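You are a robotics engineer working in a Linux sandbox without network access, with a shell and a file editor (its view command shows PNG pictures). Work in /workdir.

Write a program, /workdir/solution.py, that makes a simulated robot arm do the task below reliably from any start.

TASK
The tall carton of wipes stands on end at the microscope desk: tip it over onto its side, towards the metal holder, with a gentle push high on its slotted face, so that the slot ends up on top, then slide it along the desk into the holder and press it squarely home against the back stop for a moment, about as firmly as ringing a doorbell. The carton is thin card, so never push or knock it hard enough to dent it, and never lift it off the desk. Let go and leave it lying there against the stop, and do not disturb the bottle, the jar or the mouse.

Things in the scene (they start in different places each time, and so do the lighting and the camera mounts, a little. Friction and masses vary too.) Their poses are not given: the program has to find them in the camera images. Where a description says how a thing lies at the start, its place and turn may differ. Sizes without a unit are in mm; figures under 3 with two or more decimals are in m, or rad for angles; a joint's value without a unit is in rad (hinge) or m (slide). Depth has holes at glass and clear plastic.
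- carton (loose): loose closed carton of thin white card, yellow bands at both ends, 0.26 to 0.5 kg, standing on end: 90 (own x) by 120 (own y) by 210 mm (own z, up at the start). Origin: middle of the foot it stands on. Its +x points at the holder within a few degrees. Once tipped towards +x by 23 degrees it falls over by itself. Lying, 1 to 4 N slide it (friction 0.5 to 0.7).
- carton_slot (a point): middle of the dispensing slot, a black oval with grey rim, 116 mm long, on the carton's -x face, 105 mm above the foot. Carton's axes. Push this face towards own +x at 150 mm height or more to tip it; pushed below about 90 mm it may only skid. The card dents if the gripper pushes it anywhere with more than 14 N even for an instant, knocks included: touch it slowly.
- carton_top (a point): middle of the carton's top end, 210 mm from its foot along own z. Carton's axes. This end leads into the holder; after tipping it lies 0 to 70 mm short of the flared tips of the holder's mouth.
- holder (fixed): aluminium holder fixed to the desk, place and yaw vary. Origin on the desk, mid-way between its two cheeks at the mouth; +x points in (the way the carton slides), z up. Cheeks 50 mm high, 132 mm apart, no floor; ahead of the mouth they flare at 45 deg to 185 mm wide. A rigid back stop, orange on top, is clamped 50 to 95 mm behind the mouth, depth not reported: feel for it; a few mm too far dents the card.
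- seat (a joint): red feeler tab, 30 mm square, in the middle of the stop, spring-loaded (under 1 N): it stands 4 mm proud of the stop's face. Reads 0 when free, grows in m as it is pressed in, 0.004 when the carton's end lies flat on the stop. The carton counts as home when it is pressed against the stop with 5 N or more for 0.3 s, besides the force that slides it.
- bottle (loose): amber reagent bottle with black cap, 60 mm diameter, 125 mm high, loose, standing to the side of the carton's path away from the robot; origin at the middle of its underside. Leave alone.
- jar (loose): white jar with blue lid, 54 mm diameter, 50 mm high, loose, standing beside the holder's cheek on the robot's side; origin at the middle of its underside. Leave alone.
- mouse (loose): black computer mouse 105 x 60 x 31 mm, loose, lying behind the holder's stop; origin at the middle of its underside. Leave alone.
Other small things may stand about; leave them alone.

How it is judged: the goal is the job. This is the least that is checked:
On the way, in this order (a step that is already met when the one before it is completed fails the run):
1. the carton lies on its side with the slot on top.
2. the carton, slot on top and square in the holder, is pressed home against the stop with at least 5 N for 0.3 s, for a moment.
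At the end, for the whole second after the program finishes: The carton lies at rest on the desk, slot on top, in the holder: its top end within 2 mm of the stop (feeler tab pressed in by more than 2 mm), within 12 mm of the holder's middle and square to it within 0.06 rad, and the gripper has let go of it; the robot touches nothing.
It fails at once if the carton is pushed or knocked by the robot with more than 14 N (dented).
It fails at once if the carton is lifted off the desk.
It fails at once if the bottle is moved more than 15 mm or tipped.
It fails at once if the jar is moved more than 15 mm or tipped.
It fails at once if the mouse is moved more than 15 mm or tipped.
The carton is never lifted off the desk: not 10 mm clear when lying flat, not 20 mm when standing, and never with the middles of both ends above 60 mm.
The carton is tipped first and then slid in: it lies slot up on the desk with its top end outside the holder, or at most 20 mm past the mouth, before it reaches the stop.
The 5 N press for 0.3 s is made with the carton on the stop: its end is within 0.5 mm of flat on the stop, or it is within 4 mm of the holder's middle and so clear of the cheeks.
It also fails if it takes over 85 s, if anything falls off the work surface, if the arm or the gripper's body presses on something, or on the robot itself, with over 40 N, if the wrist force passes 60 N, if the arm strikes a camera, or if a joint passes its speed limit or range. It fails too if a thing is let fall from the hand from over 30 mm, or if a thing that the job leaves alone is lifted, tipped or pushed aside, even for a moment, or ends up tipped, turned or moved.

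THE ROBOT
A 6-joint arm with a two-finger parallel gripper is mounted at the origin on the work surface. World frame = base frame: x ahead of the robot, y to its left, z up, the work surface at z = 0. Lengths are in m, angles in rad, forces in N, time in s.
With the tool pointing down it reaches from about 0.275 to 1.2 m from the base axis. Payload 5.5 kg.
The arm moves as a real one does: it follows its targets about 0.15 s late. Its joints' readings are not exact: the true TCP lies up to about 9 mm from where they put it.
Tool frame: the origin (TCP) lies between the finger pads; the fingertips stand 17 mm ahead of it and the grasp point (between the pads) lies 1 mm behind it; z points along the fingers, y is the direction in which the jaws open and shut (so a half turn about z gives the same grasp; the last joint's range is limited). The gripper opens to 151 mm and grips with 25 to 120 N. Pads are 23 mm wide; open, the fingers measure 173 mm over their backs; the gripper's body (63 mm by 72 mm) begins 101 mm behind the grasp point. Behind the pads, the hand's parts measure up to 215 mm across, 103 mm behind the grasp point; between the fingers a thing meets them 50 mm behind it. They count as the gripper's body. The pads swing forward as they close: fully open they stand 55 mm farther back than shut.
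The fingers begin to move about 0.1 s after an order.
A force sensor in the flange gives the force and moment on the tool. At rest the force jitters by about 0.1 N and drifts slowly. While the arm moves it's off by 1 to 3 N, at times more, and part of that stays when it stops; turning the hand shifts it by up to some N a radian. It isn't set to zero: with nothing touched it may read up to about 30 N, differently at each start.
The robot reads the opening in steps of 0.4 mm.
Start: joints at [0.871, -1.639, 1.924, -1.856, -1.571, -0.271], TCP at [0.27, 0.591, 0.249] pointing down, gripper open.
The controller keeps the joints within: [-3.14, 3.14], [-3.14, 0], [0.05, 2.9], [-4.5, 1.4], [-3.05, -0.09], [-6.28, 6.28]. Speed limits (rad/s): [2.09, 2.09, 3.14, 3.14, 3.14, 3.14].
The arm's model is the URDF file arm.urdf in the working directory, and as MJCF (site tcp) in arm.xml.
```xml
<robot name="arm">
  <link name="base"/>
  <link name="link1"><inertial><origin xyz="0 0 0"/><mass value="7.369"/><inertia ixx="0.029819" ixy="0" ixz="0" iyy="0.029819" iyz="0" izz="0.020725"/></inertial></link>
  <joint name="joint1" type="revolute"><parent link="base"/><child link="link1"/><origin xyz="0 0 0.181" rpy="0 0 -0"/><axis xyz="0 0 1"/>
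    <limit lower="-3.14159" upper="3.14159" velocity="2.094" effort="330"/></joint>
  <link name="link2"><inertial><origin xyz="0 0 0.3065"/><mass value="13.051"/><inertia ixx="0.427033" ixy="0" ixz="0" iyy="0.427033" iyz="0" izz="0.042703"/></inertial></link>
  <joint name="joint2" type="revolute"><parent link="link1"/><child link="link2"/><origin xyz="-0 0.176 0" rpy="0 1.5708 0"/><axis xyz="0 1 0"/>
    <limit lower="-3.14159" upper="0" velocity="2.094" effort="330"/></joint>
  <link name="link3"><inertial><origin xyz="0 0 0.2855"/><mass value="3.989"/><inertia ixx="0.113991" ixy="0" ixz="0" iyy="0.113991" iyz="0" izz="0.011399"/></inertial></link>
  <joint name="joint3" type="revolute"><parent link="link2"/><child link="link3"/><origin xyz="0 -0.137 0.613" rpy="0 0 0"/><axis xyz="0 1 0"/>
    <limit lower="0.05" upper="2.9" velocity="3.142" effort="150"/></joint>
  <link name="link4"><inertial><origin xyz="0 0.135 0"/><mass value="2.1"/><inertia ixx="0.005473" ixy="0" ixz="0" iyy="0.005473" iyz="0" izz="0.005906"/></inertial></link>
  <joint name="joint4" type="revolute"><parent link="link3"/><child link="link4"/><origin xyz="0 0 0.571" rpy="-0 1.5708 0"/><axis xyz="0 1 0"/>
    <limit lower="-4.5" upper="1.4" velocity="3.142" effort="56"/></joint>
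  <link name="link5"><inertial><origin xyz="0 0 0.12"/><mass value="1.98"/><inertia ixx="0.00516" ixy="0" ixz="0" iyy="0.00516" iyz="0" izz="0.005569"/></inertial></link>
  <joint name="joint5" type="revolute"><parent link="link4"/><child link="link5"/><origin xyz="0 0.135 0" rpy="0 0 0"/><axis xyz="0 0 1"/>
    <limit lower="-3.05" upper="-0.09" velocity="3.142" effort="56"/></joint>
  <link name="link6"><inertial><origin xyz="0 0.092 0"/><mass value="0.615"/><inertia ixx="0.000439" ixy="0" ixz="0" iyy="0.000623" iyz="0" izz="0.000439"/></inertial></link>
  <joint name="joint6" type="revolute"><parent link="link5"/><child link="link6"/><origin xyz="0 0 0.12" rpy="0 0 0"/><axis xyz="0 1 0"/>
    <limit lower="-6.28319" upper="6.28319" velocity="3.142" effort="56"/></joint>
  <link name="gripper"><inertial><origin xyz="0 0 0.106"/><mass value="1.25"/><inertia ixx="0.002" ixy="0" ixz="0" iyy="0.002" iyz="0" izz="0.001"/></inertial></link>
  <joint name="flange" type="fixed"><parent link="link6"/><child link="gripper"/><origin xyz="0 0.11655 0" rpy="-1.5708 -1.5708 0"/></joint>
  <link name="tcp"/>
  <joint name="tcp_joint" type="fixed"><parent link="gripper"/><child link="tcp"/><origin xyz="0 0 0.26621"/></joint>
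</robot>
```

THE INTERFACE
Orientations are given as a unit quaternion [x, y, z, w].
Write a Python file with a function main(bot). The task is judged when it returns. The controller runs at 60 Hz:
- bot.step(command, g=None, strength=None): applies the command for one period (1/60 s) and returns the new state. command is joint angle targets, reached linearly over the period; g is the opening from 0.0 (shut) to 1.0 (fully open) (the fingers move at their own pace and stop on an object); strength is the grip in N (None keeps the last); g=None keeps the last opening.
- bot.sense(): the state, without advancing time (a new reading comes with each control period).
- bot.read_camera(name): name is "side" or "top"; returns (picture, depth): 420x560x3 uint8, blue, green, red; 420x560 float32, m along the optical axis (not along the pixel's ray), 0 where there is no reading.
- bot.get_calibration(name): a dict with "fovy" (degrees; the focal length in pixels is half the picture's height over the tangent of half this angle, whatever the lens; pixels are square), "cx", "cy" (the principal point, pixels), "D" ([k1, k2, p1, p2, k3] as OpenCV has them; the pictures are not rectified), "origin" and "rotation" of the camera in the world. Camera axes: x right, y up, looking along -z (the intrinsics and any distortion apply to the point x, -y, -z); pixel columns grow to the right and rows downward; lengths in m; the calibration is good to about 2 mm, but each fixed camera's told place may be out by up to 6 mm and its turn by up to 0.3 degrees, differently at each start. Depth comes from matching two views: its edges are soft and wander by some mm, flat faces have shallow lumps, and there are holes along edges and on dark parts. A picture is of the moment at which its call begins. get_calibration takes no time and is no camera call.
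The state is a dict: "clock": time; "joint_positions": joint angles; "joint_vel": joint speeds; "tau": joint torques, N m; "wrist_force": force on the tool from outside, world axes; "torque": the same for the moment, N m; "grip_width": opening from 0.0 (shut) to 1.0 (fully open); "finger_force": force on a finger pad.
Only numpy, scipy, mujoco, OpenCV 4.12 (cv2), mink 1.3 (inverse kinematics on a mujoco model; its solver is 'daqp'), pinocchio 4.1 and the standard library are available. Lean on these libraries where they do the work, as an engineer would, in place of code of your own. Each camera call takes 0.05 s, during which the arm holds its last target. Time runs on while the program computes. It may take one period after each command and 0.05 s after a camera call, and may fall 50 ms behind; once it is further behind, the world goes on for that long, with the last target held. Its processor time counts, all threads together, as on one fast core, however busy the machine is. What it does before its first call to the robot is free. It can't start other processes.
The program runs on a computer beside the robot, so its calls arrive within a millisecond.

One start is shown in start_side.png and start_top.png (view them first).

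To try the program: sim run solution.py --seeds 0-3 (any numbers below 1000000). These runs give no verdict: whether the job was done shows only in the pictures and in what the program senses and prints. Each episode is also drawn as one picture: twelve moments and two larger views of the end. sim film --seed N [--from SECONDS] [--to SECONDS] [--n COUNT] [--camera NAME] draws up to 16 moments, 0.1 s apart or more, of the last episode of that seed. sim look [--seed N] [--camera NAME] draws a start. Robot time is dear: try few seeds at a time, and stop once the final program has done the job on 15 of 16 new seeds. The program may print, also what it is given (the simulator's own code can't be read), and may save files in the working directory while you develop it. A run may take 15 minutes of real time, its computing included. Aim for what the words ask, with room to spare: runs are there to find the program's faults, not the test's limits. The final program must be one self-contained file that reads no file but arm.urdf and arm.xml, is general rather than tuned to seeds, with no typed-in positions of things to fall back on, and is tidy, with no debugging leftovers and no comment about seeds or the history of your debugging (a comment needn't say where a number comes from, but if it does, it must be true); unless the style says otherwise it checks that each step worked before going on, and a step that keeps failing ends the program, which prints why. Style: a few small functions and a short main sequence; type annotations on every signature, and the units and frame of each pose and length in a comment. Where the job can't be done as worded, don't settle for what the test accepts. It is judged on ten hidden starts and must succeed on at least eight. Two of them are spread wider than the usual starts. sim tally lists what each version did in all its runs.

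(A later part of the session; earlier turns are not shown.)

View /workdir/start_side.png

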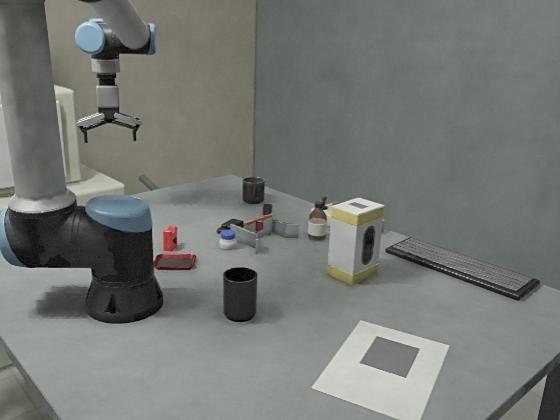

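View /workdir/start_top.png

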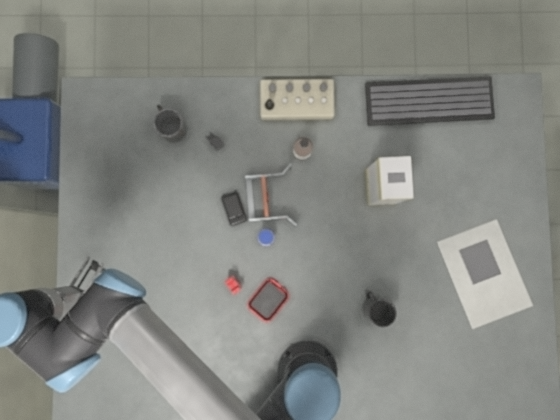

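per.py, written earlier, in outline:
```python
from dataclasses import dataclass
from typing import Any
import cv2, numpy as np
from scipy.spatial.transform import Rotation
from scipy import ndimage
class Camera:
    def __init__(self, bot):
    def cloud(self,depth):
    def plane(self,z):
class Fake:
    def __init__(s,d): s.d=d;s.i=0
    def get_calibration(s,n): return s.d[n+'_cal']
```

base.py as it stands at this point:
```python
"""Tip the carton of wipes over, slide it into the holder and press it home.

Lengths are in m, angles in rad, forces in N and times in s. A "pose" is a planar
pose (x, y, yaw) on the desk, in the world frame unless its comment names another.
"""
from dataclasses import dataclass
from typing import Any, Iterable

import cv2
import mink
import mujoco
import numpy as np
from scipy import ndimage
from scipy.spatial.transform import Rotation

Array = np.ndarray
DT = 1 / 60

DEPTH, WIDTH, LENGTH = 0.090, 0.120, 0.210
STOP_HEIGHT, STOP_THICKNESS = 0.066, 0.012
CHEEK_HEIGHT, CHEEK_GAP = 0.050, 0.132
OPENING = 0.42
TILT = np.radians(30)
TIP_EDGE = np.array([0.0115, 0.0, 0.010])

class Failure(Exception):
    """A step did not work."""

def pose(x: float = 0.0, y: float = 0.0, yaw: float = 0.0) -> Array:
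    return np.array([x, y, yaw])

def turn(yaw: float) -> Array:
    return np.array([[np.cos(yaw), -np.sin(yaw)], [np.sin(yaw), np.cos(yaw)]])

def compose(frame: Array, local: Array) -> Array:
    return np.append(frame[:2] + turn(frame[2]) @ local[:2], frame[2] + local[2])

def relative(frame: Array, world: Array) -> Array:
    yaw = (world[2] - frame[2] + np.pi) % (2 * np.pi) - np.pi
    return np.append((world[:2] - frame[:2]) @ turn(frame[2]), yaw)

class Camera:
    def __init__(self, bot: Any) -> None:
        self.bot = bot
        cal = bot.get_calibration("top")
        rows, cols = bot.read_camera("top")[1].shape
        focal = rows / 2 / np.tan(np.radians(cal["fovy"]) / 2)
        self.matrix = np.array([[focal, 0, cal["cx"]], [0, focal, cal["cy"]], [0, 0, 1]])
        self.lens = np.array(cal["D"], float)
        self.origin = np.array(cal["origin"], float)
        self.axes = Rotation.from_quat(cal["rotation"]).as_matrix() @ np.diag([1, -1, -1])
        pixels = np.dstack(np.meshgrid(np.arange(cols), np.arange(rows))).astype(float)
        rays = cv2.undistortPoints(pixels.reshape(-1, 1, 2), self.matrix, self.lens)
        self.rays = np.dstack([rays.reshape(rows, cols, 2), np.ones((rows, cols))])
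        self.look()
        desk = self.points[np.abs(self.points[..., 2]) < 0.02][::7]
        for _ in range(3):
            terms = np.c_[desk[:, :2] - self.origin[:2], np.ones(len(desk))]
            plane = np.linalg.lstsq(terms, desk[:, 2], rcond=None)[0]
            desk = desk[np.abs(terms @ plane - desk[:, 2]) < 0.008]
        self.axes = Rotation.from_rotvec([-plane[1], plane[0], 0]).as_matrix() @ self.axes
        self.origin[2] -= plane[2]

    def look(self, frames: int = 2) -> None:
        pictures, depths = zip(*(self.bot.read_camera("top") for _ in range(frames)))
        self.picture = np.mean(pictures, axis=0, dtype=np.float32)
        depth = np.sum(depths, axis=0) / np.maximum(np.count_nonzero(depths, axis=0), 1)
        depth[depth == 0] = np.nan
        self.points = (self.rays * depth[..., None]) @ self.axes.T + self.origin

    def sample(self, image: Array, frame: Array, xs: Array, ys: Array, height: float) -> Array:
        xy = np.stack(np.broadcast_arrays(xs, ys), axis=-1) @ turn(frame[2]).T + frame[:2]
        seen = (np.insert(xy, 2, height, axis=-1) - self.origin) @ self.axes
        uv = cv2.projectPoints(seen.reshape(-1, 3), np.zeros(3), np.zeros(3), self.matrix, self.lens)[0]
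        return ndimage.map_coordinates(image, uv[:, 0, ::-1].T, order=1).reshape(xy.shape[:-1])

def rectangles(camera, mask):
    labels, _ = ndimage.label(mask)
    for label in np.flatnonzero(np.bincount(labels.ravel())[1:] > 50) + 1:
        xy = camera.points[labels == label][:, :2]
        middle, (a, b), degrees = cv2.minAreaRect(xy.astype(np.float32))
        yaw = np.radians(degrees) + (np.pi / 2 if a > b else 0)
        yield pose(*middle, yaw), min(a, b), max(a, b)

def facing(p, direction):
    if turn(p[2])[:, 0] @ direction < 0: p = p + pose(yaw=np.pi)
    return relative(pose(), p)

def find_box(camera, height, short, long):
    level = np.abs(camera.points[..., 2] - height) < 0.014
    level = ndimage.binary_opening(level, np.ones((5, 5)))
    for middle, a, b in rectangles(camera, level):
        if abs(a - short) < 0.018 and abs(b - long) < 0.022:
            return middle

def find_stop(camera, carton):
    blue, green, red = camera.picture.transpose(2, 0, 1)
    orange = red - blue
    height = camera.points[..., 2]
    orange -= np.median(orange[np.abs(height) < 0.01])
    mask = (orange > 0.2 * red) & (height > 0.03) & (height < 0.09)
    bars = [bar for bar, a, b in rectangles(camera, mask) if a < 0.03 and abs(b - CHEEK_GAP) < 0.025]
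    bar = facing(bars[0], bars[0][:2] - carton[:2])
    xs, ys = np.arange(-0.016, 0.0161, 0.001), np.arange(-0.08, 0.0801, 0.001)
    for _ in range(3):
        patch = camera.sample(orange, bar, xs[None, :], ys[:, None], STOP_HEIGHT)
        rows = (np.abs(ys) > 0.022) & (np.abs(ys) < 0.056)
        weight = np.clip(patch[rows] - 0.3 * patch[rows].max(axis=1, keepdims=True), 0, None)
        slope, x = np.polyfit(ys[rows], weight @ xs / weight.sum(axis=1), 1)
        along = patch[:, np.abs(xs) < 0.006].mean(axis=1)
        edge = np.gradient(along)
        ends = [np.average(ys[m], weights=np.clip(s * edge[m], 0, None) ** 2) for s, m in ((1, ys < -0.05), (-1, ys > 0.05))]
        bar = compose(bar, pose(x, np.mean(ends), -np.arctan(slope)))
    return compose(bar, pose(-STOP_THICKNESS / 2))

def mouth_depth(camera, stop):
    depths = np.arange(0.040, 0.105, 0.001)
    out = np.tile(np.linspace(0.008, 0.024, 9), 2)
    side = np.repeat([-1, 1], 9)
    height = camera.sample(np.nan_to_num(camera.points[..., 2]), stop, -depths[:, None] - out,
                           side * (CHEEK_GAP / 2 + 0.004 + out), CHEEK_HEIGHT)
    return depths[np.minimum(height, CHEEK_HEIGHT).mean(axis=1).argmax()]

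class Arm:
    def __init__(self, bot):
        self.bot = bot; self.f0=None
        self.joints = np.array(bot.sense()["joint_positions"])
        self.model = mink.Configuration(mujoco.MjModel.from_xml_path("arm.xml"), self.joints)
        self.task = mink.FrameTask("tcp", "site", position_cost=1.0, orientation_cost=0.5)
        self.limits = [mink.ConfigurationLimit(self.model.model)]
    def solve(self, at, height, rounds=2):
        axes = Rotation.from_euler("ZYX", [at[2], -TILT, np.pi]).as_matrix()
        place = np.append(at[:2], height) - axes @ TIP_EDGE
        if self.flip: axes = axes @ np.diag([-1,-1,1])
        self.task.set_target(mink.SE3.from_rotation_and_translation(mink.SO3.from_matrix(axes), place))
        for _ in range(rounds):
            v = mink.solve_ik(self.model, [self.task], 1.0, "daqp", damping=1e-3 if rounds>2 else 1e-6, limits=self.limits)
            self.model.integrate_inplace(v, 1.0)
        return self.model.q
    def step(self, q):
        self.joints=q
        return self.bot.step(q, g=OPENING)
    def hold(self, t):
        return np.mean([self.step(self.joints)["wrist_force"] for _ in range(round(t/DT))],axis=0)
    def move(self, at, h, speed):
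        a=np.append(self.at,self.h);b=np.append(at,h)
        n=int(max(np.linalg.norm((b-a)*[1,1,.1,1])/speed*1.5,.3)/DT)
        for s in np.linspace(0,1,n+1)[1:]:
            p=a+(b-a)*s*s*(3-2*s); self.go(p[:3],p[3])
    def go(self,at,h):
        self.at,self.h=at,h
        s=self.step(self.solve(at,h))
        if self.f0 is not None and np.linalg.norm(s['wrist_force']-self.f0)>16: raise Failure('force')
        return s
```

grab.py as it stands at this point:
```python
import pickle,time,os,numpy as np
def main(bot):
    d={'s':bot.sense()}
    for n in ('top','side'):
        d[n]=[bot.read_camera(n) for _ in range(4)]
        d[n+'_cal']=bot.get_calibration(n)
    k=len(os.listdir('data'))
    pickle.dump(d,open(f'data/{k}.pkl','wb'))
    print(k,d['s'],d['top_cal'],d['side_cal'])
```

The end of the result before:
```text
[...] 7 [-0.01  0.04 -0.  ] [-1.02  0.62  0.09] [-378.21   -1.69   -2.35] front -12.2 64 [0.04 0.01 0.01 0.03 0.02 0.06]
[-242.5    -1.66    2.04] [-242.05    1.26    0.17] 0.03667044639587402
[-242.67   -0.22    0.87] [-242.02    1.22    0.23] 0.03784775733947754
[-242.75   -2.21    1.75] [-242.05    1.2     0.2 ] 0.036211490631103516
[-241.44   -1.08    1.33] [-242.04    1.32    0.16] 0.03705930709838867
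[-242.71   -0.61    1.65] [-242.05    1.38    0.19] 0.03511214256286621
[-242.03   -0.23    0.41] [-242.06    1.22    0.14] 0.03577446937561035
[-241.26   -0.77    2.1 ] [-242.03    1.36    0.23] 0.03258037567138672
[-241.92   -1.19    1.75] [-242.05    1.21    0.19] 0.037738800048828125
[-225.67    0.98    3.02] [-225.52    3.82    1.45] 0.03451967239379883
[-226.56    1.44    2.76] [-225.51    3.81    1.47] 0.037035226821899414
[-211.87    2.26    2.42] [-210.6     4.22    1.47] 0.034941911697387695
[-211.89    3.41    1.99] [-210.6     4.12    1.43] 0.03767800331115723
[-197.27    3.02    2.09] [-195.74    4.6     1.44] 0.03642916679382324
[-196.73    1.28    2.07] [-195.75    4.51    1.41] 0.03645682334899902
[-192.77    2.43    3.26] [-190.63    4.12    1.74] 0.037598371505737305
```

```bash
cd /workdir; cat > solution.py <<'E'
"""Tip the carton of wipes over, slide it into the holder and press it home.

The hand never grips. It leans forward, half open, and pushes with both fingertips,
which lets it steer the carton while the top camera watches.

Units are m, rad, N and s. A "pose" is (x, y, yaw) in the plane of the desk, and a
"height" is measured up from the desk. The carton's pose is that of its middle, with
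+x towards the holder. The stop's pose is that of the middle of its face, with +x
pointing into the holder. The hand's pose is that of the point midway between the
leading edges of the fingertips, with +x the way it pushes.
"""
from typing import Any, Iterator

import cv2
import mink
import mujoco
import numpy as np
from scipy import ndimage
from scipy.spatial.transform import Rotation

Array = np.ndarray

DT = 1 / 60                                 # s, control period
DEPTH, WIDTH, LENGTH = 0.090, 0.120, 0.210  # m, along the carton's own x, y and z
STOP_SIZE = (0.012, 0.132)                  # m, orange top along the stop's x and y
STOP_HEIGHT = 0.066                         # m

OPENING = 0.52                              # share of the gripper's full opening
LEAN = np.radians(30)                       # rad from vertical: only the fingertips touch
FINGERTIPS = np.array([-0.0115, 0, 0.007])  # m, tool frame: leading edges at OPENING
LEVER = 0.31                                # m, wrist moment per N of push at the fingertips

TRAVEL_HEIGHT = 0.33                        # m, fingertips clear of everything
TIP_HEIGHT = 0.175                          # m, where the standing carton is pushed
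SLIDE_HEIGHT = 0.038                        # m, where the lying carton is pushed
STANDOFF = 0.030                            # m, more than camera and arm errors together
STRIDE = 0.008                              # m, slid between two looks
FEEL_GAP = 0.010                            # m from the stop: touch takes over from sight

TOUCH_LOAD = 0.7                            # N, less than it takes to slide the carton
BLOCKED_LOAD = 6.0                          # N, more than it takes to slide the carton
PRESS_LOAD = 7.3                            # N, on top of the force that slides it
ATTEMPTS = 3


class Failure(Exception):
    """A step of the job did not work; the message says why."""


# ---------------------------------------------------------------- plane geometry

def pose(x: float = 0.0, y: float = 0.0, yaw: float = 0.0) -> Array:
    """Pack x, y (m) and yaw (rad) of any one frame into a pose."""
    return np.array([x, y, yaw])


def turn(angle: float) -> Array:
    """The 2 x 2 matrix of a rotation by `angle` (rad)."""
    return np.array([[np.cos(angle), -np.sin(angle)], [np.sin(angle), np.cos(angle)]])


def compose(frame: Array, local: Array) -> Array:
    """The world pose of `local`, which is given in the frame of the world pose `frame`."""
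    return np.append(frame[:2] + turn(frame[2]) @ local[:2], frame[2] + local[2])


def relative(frame: Array, other: Array) -> Array:
    """The world pose `other` in the frame of the world pose `frame`."""
    yaw = (other[2] - frame[2] + np.pi) % (2 * np.pi) - np.pi
    return np.append((other[:2] - frame[:2]) @ turn(frame[2]), yaw)


def facing(box: Array, target: Array) -> Array:
    """The world pose `box`, turned by half a turn if the world pose `target` is behind it."""
    return box if relative(box, target)[0] > 0 else box + pose(yaw=np.pi)


def span(start: float, end: float) -> Array:
    """Coordinates (m) from `start` to `end`, 1 mm apart."""
    return np.linspace(start, end, round((end - start) / 0.001) + 1)


# ---------------------------------------------------------------- seeing

class Camera:
    """The top camera, levelled on the desk, and its latest picture and point cloud."""

    def __init__(self, bot: Any) -> None:
        self.bot = bot
        told = bot.get_calibration("top")
        rows, cols = bot.read_camera("top")[1].shape
        focal = rows / 2 / np.tan(np.radians(told["fovy"]) / 2)
        self.matrix = np.array([[focal, 0, told["cx"]], [0, focal, told["cy"]], [0, 0, 1]])
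        self.lens = np.array(told["D"], float)
        # The camera's origin (m) and its OpenCV axes, world frame.
        self.origin = np.array(told["origin"], float)
        self.axes = Rotation.from_quat(told["rotation"]).as_matrix() @ np.diag([1, -1, -1])
        pixels = np.dstack(np.meshgrid(np.arange(cols), np.arange(rows))).astype(float)
        rays = cv2.undistortPoints(pixels.reshape(-1, 1, 2), self.matrix, self.lens)
        self.rays = np.dstack([rays.reshape(rows, cols, 2), np.ones((rows, cols))])
        self.look(2)
        self.level()

    def level(self) -> None:
        """Correct the camera's tilt and height so that the desk lies at z = 0."""
        desk = self.points[np.abs(self.points[..., 2]) < 0.02][::7]  # m, world frame
        for _ in range(3):
            terms = np.c_[desk[:, :2] - self.origin[:2], np.ones(len(desk))]
            plane = np.linalg.lstsq(terms, desk[:, 2], rcond=None)[0]
            desk = desk[np.abs(terms @ plane - desk[:, 2]) < 0.008]
        self.axes = Rotation.from_rotvec([-plane[1], plane[0], 0]).as_matrix() @ self.axes
        self.origin[2] -= plane[2]

    def look(self, frames: int) -> None:
        """Average `frames` pictures into colour channels and points (m, world frame)."""
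        pictures, depths = zip(*(self.bot.read_camera("top") for _ in range(frames)))
        self.blue, _, self.red = cv2.split(np.mean(pictures, axis=0, dtype=np.float32))
        readings = np.count_nonzero(depths, axis=0)
        depth = np.sum(depths, axis=0) / np.where(readings > 0, readings, np.nan)
        self.points = (self.rays * depth[..., None]) @ self.axes.T + self.origin

    def sample(self, image: Array, frame: Array, xs: Array, ys: Array, height: float) -> Array:
        """Values of `image` at `xs`, `ys` (m, frame of the world pose `frame`), `height` (m) up."""
        xy = np.stack(np.broadcast_arrays(xs, ys), axis=-1) @ turn(frame[2]).T + frame[:2]
        seen = (np.insert(xy, 2, height, axis=-1).reshape(-1, 3) - self.origin) @ self.axes
        pixels = cv2.projectPoints(seen, np.zeros(3), np.zeros(3), self.matrix, self.lens)[0]
        return ndimage.map_coordinates(image, pixels[:, 0, ::-1].T, order=1).reshape(xy.shape[:-1])

    def rectangles(self, mask: Array, size: tuple[float, float]) -> Iterator[Array]:
        """Rough world poses of the patches of `mask` that measure `size` (m, own x and y)."""
        labels, _ = ndimage.label(mask)
        for label in np.flatnonzero(np.bincount(labels.ravel())[1:] > 50) + 1:
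            outline = self.points[labels == label][:, :2].astype(np.float32)
            middle, sides, degrees = cv2.minAreaRect(outline)
            for measured, yaw in ((sides, degrees), (sides[::-1], degrees + 90)):
                if np.allclose(measured, size, rtol=0, atol=0.02):
                    yield pose(*middle, np.radians(yaw))

    def box_top(self, height: float, size: tuple[float, float]) -> Array | None:
        """Rough world pose of a level face of `size` (m, own x and y) at `height` (m), if any."""
        level = np.abs(self.points[..., 2] - height) < 0.014
        return next(self.rectangles(ndimage.binary_opening(level, np.ones((5, 5))), size), None)

    def refine(self, guess: Array, height: float, along: tuple[Array, float, Array],
               across: tuple[Array, float, Array]) -> Array:
        """Centre and square the world pose `guess` on a symmetric pattern `height` (m) up.

        `along` is an image with a bright stripe crossing the pose's x axis, how far to
        scan along x, and the distances either side of that axis to scan at (m, the
        pose's frame). `across` is the same for the y axis.
        """
        (image_x, reach_x, rows), (image_y, reach_y, cols) = along, across
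        xs, ys = span(-reach_x, reach_x), span(-reach_y, reach_y)
        rows, cols = np.r_[-rows, rows], np.r_[-cols, cols]
        for _ in range(3):
            x = stripe_middles(self.sample(image_x, guess, xs, rows[:, None], height), xs)
            y = stripe_middles(self.sample(image_y, guess, cols[:, None], ys, height), ys)
            slope, offset = np.polyfit(rows, x, 1)
            guess = compose(guess, pose(offset, np.median(y), -slope))
        return guess


def stripe_middles(scans: Array, coords: Array) -> Array:
    """For each scan over `coords` (m), the point midway between its rising and falling edge."""
    inward_rise = -np.sign(coords) * np.gradient(scans, axis=1)
    edges = []
    for half in (coords < 0, coords > 0):
        rise = inward_rise[:, half]
        weights = np.maximum(rise - rise.max(axis=1, keepdims=True) / 2, 1e-9)
        edges.append(weights @ coords[half] / weights.sum(axis=1))
    return np.mean(edges, axis=0)


def find_standing(camera: Camera) -> Array | None:
    """World pose of the standing carton, up to half a turn, from its white top end."""
    rough = camera.box_top(LENGTH, (DEPTH, WIDTH))
    if rough is None:
        return None
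    return camera.refine(rough, LENGTH, (camera.blue, 0.056, span(0.020, 0.050)),
                         (camera.blue, 0.072, span(0.010, 0.034)))


def track_lying(camera: Camera, guess: Array) -> Array:
    """World pose of the lying carton near the world pose `guess`, from its bands and slot."""
    carton = camera.refine(guess, DEPTH, (camera.blue - camera.red, 0.095, span(0.025, 0.052)),
                           (-camera.blue, 0.045, span(0.005, 0.020)))
    right, slot, left = camera.sample(camera.blue, carton, span(-0.03, 0.03)[:, None],
                                      np.array([-0.045, 0, 0.045]), DEPTH).mean(axis=0)
    if slot > 0.8 * min(right, left):
        raise Failure("the slot is not to be seen on top of the carton")
    return carton


def find_stop(camera: Camera, carton: Array) -> Array | None:
    """World pose of the stop, from its orange top; it faces the world pose `carton`."""
    heights = camera.points[..., 2]
    orange = camera.red - camera.blue
    orange -= np.median(orange[np.abs(heights) < 0.01])
    mask = (orange > 0.2 * camera.red) & (np.abs(heights - STOP_HEIGHT) < 0.035)
    rough = next(camera.rectangles(mask, STOP_SIZE), None)
    if rough is None:
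        return None
    # The scans skip the red feeler tab in the middle.
    top = camera.refine(facing(rough, carton) + pose(yaw=np.pi), STOP_HEIGHT,
                        (orange, 0.018, span(0.022, 0.056)), (orange, 0.080, span(0, 0.003)))
    return compose(top, pose(-STOP_SIZE[0] / 2))


def survey(camera: Camera) -> tuple[Array, Array]:
    """World poses of the standing carton and of the stop."""
    for _ in range(ATTEMPTS):
        camera.look(4)
        carton = find_standing(camera)
        stop = None if carton is None else find_stop(camera, carton)
        if stop is not None:
            return facing(carton, stop), stop
    raise Failure("cannot find the " + ("standing carton" if carton is None else "holder's stop"))


# ---------------------------------------------------------------- moving

class Arm:
    """Moves the hand; `hand` (world pose) and `height` (m) are its latest target."""

    def __init__(self, bot: Any) -> None:
        self.bot = bot
        self.state = bot.sense()
        self.joints = np.array(self.state["joint_positions"])
        self.model = mink.Configuration(mujoco.MjModel.from_xml_path("arm.xml"), self.joints)
        self.task = mink.FrameTask("tcp", "site", position_cost=1.0, orientation_cost=0.5)
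        self.limits = [mink.ConfigurationLimit(self.model.model)]
        tool = self.model.get_transform_frame_to_world("tcp", "site")
        x, y, self.height = tool.apply(FINGERTIPS)
        ahead = -tool.rotation().as_matrix()[:, 0]
        self.hand = pose(x, y, np.arctan2(ahead[1], ahead[0]))
        self.lean = 0.0
        self.free_moment = np.array(self.state["torque"])

    def aim(self, hand: Array, height: float) -> None:
        """Command the world pose `hand` at `height` (m) for one period."""
        axes = Rotation.from_euler("ZY", [hand[2], np.pi - self.lean]).as_matrix()
        tcp = np.append(hand[:2], height) - axes @ FINGERTIPS  # m, world frame
        self.task.set_target(mink.SE3.from_rotation_and_translation(mink.SO3.from_matrix(axes), tcp))
        for _ in range(2):
            change = mink.solve_ik(self.model, [self.task], 1.0, "daqp", 1e-6, limits=self.limits)
            self.model.integrate_inplace(change, 1.0)
        self.hand, self.height = hand, height
        self.state = self.bot.step(self.model.q, g=OPENING)

    def load(self) -> float:
        """The push on the fingertips (N), from the moment, which is steadier than the force."""
        return float(np.linalg.norm(self.state["torque"] - self.free_moment)) / LEVER

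    def hold(self, seconds: float) -> None:
        """Stay at the latest target."""
        for _ in range(round(seconds / DT)):
            self.aim(self.hand, self.height)

    def tare(self) -> None:
        """Come to rest and take the moment now read as that of a hand touching nothing."""
        self.hold(0.35)
        moments = []
        for _ in range(10):
            self.hold(DT)
            moments.append(self.state["torque"])
        self.free_moment = np.mean(moments, axis=0)

    def line(self, hand: Array, height: float, shares: Array) -> list[Array]:
        """Points (world pose, then height in m) at `shares` of the way to `hand` and `height`."""
        start = np.append(self.hand, self.height)
        way = np.append(hand, height) - start
        way[2] = relative(self.hand, hand)[2]
        return list(start + np.outer(shares, way))

    def follow(self, path: list[Array], limit: float) -> bool:
        """Follow `path` (as from `line`); if the load passes `limit` (N), halt and return False."""
        trail = [np.append(self.hand, self.height)] * 10
        for point in path:
            self.aim(point[:3], point[3])
            trail.append(point)
            if self.load() > limit:
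                # The arm lags its targets, so an earlier target is where it is now.
                self.aim(trail[-10][:3], trail[-10][3])
                return False
        return True

    def push(self, hand: Array, speed: float, limit: float) -> bool:
        """Go level to the world pose `hand` at `speed` (m/s); False if `limit` (N) halts it."""
        steps = int(np.linalg.norm((hand - self.hand)[:2]) / speed / DT) + 1
        return self.follow(self.line(hand, self.height, np.linspace(0, 1, steps + 1)[1:]), limit)

    def move(self, hand: Array, height: float, speed: float, limit: float = BLOCKED_LOAD) -> None:
        """Go through free air to the world pose `hand` at `height` (m), at up to `speed` (m/s)."""
        distance = np.linalg.norm(np.append((hand - self.hand)[:2], height - self.height))
        shares = ease(max(1.5 * distance / speed, 0.5))
        if not self.follow(self.line(hand, height, shares), limit):
            raise Failure("the hand met something in its way")

    def unpark(self, yaw: float) -> None:
        """Rise to travel height while leaning the hand and turning it to `yaw` (rad, world)."""
        shares = ease(1.0 + abs(relative(self.hand, pose(yaw=yaw))[2]))
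        for share, point in zip(shares, self.line(pose(*self.hand[:2], yaw), TRAVEL_HEIGHT, shares)):
            self.lean = share * LEAN
            self.aim(point[:3], point[3])


def ease(seconds: float) -> Array:
    """Shares from 0 to 1, one per period, that start and end gently."""
    time = np.linspace(0, 1, round(seconds / DT) + 1)[1:]
    return time * time * (3 - 2 * time)


# ---------------------------------------------------------------- the job

def tipping_arc(carton: Array) -> list[Array]:
    """Hand path that follows the pushed spot as the carton (world pose) tips past its balance."""
    path = []
    for angle in np.radians(np.linspace(-11, 33, round(6.5 / DT))):
        ahead, height = turn(-angle) @ [-DEPTH, TIP_HEIGHT]  # m from the edge it tips about
        path.append(np.append(compose(carton, pose(DEPTH / 2 + ahead)), height))
    return path


def tip_over(arm: Arm, camera: Camera, carton: Array, stop: Array) -> Array:
    """Tip the standing carton towards the stop (world poses); return its world pose, lying."""
    for _ in range(ATTEMPTS):
        arc = tipping_arc(carton)
        start, start_height = arc[0][:3], arc[0][3]
        arm.move(start, TRAVEL_HEIGHT, 0.4, limit=np.inf)
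        arm.tare()
        arm.move(start, start_height, 0.15)
        arm.follow(arc, BLOCKED_LOAD)
        arm.hold(0.6)
        arm.move(start, arm.height, 0.2)
        arm.hold(0.3)
        camera.look(3)
        lying = camera.box_top(DEPTH, (LENGTH, WIDTH))
        if lying is not None:
            return track_lying(camera, facing(lying, stop))
        standing = find_standing(camera)
        if standing is None:
            raise Failure("lost sight of the carton after pushing it")
        carton = facing(standing, stop)
        arm.move(arm.hand, TRAVEL_HEIGHT, 0.2)
    raise Failure("the carton does not tip over")


def touch_foot(arm: Arm, carton: Array) -> None:
    """Lower the hand behind the lying carton (world pose) and close in until it touches."""
    behind = compose(carton, pose(-LENGTH / 2 - STANDOFF))
    arm.move(behind, arm.height, 0.2)
    arm.move(behind, SLIDE_HEIGHT, 0.12)
    arm.tare()
    if arm.push(compose(behind, pose(2 * STANDOFF)), 0.012, TOUCH_LOAD):
        raise Failure("did not feel the carton's foot where it was seen")


def misfit(carton: Array, stop: Array) -> tuple[float, float, float]:
    """Gap to the stop and sideways offsets of the leading end and the foot (m, stop's frame)."""
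    lead = relative(stop, compose(carton, pose(LENGTH / 2)))
    foot = relative(stop, compose(carton, pose(-LENGTH / 2)))
    return -lead[0], lead[1], foot[1]


def steer(carton: Array, stop: Array, stride: float) -> Array:
    """World pose for the carton `stride` (m) farther on and nearer the holder's middle line."""
    _, lead, foot = misfit(carton, stop)
    # The leading end has to clear the mouth, so it has first claim on the steering.
    most = 0.55 * stride
    lead_shift = np.clip(-0.7 * lead, -most, most)
    spare = (most - abs(lead_shift)) / 2
    foot_shift = np.clip(-0.7 * foot, -spare, spare)
    shift = pose(stride, (lead_shift + foot_shift) / 2, (lead_shift - foot_shift) / LENGTH)
    return compose(stop, relative(stop, carton) + shift)


def slide_in(arm: Arm, camera: Camera, carton: Array, stop: Array) -> Array:
    """Steer the carton to just short of the stop (world poses); return its world pose."""
    setbacks = 0
    while setbacks < ATTEMPTS:
        gap, lead, _ = misfit(carton, stop)
        if gap < FEEL_GAP + 0.002:
            return carton
        stride = min(STRIDE, gap - FEEL_GAP)
        contact = relative(carton, arm.hand)  # the hand's pose in the carton's frame
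        contact[2] = np.clip(contact[2], -0.02, 0.02)
        goal = steer(carton, stop, stride)
        speed = 0.012 if abs(lead) < 0.003 else 0.006  # m/s, slower while it could catch a cheek
        free = arm.push(compose(goal, contact), speed, BLOCKED_LOAD)
        arm.hold(0.2)
        camera.look(1)
        carton = track_lying(camera, goal if free else carton)
        print('slide', np.round(np.array(misfit(carton, stop))*1e3,1), 'lead', round(np.degrees(relative(carton, arm.hand)[2]),2), np.round(relative(carton, arm.hand)[:2]*1e3,1), round(arm.load(),1), free) #DBG
        setbacks += not free or misfit(carton, stop)[0] > gap - stride / 4
    raise Failure("the carton is stuck on its way into the holder")


def press_home(arm: Arm) -> None:
    """Feel for the stop, press the carton against it for a moment and ease off."""
    sliding = []
    for _ in range(6):
        arm.push(compose(arm.hand, pose(0.0005)), 0.003, BLOCKED_LOAD)
        sliding.append(arm.load())
    friction = float(np.median(sliding))  # N
    if arm.push(compose(arm.hand, pose(2 * FEEL_GAP)), 0.003, friction + 2.5):
        raise Failure("did not feel the stop where it was seen")
    pressed = 0.0  # s
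    for _ in range(round(8 / DT)):
        lacking = friction + PRESS_LOAD - arm.load()
        speed = np.clip(0.0003 * lacking, -0.002, 0.001)  # m/s
        arm.aim(compose(arm.hand, pose(speed * DT)), arm.height)
        pressed = pressed + DT if lacking < 0.8 else 0.0
        if pressed > 0.8:
            print('pressed', friction, arm.load(), arm.state['clock']) #DBG
            arm.push(compose(arm.hand, pose(-0.003)), 0.004, np.inf)
            return
    raise Failure("could not keep up the press against the stop")


def withdraw(arm: Arm) -> None:
    """Back the hand away from the carton and raise it."""
    clear = compose(arm.hand, pose(-STANDOFF))
    arm.move(clear, arm.height, 0.06, limit=np.inf)
    arm.move(clear, TIP_HEIGHT, 0.2)
    arm.hold(0.3)


def check_home(camera: Camera, carton: Array, stop: Array) -> None:
    """Confirm that the carton, last seen at the world pose `carton`, lies square at the stop."""
    camera.look(3)
    carton = track_lying(camera, compose(carton, pose(misfit(carton, stop)[0])))
    gap, lead, foot = misfit(carton, stop)
    print('final', np.round(np.array(misfit(carton, stop))*1e3,1)) #DBG
    if gap > 0.004 or abs(lead) > 0.006 or abs(lead - foot) > 0.04 * LENGTH:
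        raise Failure(f"the carton is not home: {gap * 1000:.0f} mm from the stop, "
                      f"its ends {lead * 1000:.0f} and {foot * 1000:.0f} mm off the middle")


def main(bot: Any) -> None:
    """Do the job, or print why it could not be done."""
    arm, camera = Arm(bot), Camera(bot)
    try:
        carton, stop = survey(camera)  # world poses
        print(carton.round(3), stop.round(3)) #DBG
        arm.unpark(carton[2])
        carton = tip_over(arm, camera, carton, stop)
        print('lying', np.round(np.array(misfit(carton, stop))*1e3,1)) #DBG
        touch_foot(arm, carton)
        carton = slide_in(arm, camera, carton, stop)
        press_home(arm)
        withdraw(arm)
        check_home(camera, carton, stop)
        print("The carton is home.")
    except Failure as failure:
        print(f"Stopped: {failure}.")
E
cp solution.py src.py; cat > t5.py <<'E'
from src import *
from per import Fake
import pickle
for k in range(8):
    d=pickle.load(open(f'data/{k}.pkl','rb'));c=Camera(Fake(d));ca,st=survey(c);print(ca.round(4),st.round(4),relative(st,ca).round(4))
class B:
    L=[]
    def sense(s): return d['s']
    def step(s,q,g): s.L.append(q);return d['s']
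b=B();a=Arm(b);print(a.hand,a.height);a.unpark(ca[2]);arc=tipping_arc(ca);a.move(arc[0][:3],.33,.4);a.move(arc[0][:3],arc[0][3],.15)
L=np.array([d['s']['joint_positions']]+b.L);print(len(L),np.abs(np.diff(L,axis=0)).max(0)*60,L[-1],L.min(0),L.max(0))
E
python3 t5.py
```

```text
[ 0.5494 -0.1368  1.384 ] [0.627  0.2477 7.6571] [-0.3922  0.0008  0.0102]
[ 0.5608 -0.2148  1.4014] [0.6211 0.1707 7.6883] [-0.3901 -0.0041 -0.0037]
[ 0.6207 -0.1654  1.7624] [0.5541 0.2158 8.0301] [-0.3869  0.0013  0.0155]
[ 0.4949 -0.0968  1.6343] [0.4826 0.2826 7.8897] [-0.3796  0.0012  0.0278]
[ 0.4439 -0.159   1.434 ] [0.5187 0.2376 7.6855] [-0.4036  0.0073  0.0316]
[ 0.4292 -0.2205  1.4932] [0.4634 0.1499 7.7522] [-0.372  -0.0035  0.0242]
[ 0.5377 -0.1083  1.5347] [0.5643 0.3022 7.8049] [-0.4114  0.0064  0.013 ]
[ 0.4521 -0.0919  1.4387] [0.485  0.2849 7.7622] [-0.3782 -0.0018 -0.0403]
[ 0.26548098  0.58071652 -1.99955037] 0.24201621157562184
510 [1.28585652 0.48129212 0.2967089  1.04999754 0.30069539 1.48390652] [-1.04734767 -1.72388273  2.17801222 -1.5957159  -1.26107162  0.5875164 ] [-1.04734767 -2.32793102  1.8062874  -2.15052132 -1.57416942 -0.27102634] [ 0.87138356 -1.58684319  2.27562611 -1.19162721 -1.04721718  2.38211175]
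```

```bash
cd /workdir; python3 - <<'E'
s=open('src.py').read()
s=s.replace("np.array([-0.0115, 0, 0.007])  #","np.array([0.0115, 0, 0.007])   #").replace("ahead = -tool","ahead = tool").replace('from_euler("ZY", [hand[2], np.pi - self.lean])','from_euler("ZYX", [hand[2], -self.lean, np.pi])')
open('src.py','w').write(s)
E
python3 t5.py | tail -2; cat src.py rec.py > dev.py; sim run dev.py --seeds 4; python3 pl.py 2 7
```

View /workdir/t.png

```text
[0.27504295 0.60163466 1.14204229] 0.2420169238239847
361 [1.26622182 0.46389365 0.31585362 1.03885088 0.49827378 1.46133525] [-1.04734638 -1.72388142  2.17801033 -1.5957114  -1.2610772  -2.55407633] [-1.04734638 -2.30781821  1.92420548 -2.18432329 -1.57078673 -2.55407633] [ 0.87101228 -1.63871079  2.26795308 -1.20200727 -1.04721472 -0.27102634]
seed 4: ran (49.0 s, 0.13 s of it while the program computed)
  peaks (forces smoothed over 0.04 s; joint_speed as a share of its limit): {'wrist_N': 11.15, 'joint_speed': 0.61}
  printed:
    [ 0.444 -0.159  1.434] [0.519 0.237 7.686]
    lying [149.3  12.1   5.3]
    slide [141.9   7.4   5.2] lead 0.04 [-107.3    0.2] 3.0 True
    slide [134.    2.8   5. ] lead 0.04 [-107.2    0.3] 3.1 True
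    slide [126.2   0.7   4.2] lead 0.19 [-1.07e+02 -1.00e-01] 3.2 True
    slide [1.183e+02 1.000e-01 2.300e+00] lead 0.25 [-106.9   -0.2] 3.1 True
    slide [ 1.104e+02 -1.000e-01  5.000e-01] lead 0.22 [-1.068e+02  1.000e-01] 3.0 True
    slide [102.3  -0.2  -0. ] lead 0.22 [-106.9    0.3] 3.1 True
    slide [94.4  0.2  0.1] lead 0.19 [-1.068e+02  1.000e-01] 2.9 True
    slide [86.4  0.1  0. ] lead 0.18 [-106.8    0.2] 3.1 True
    slide [78.4 -0.1  0. ] lead 0.23 [-1.068e+02  1.000e-01] 3.1 True
    slide [70.5 -0.1  0. ] lead 0.25 [-1.067e+02  1.000e-01] 3.1 True
    slide [62.4  0.2 -0. ] lead 0.18 [-1.068e+02  1.000e-01] 3.0 True
    slide [54.6 -0.1 -0.2] lead 0.18 [-106.6    0.3] 3.1 True
    slide [46.6 -0.1  0.1] lead 0.23 [-1.066e+02  1.000e-01] 3.0 True
    slide [38.7  0.   0.1] lead 0.24 [-1.066e+02  1.000e-01] 3.1 True
    slide [30.7 -0.  -0.4] lead 0.12 [-106.5    0.5] 3.0 True
    slide [22.7  0.1  0.1] lead 0.16 [-106.5    0.3] 3.0 True
    slide [14.8 -0.1 -0.1] lead 0.15 [-106.4    0.4] 3.0 True
    slide [10.  -0.1  0.1] lead 0.21 [-106.4    0.3] 3.0 True
    pressed 2.985234629329408 10.248356144398794 44.4833
    final [-0.5 -0.   0. ]
    The carton is home.
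    log 2 t 47.5667
seed 4 drawn, picture: /workdir/pics/film_12_4.png
1 run
```

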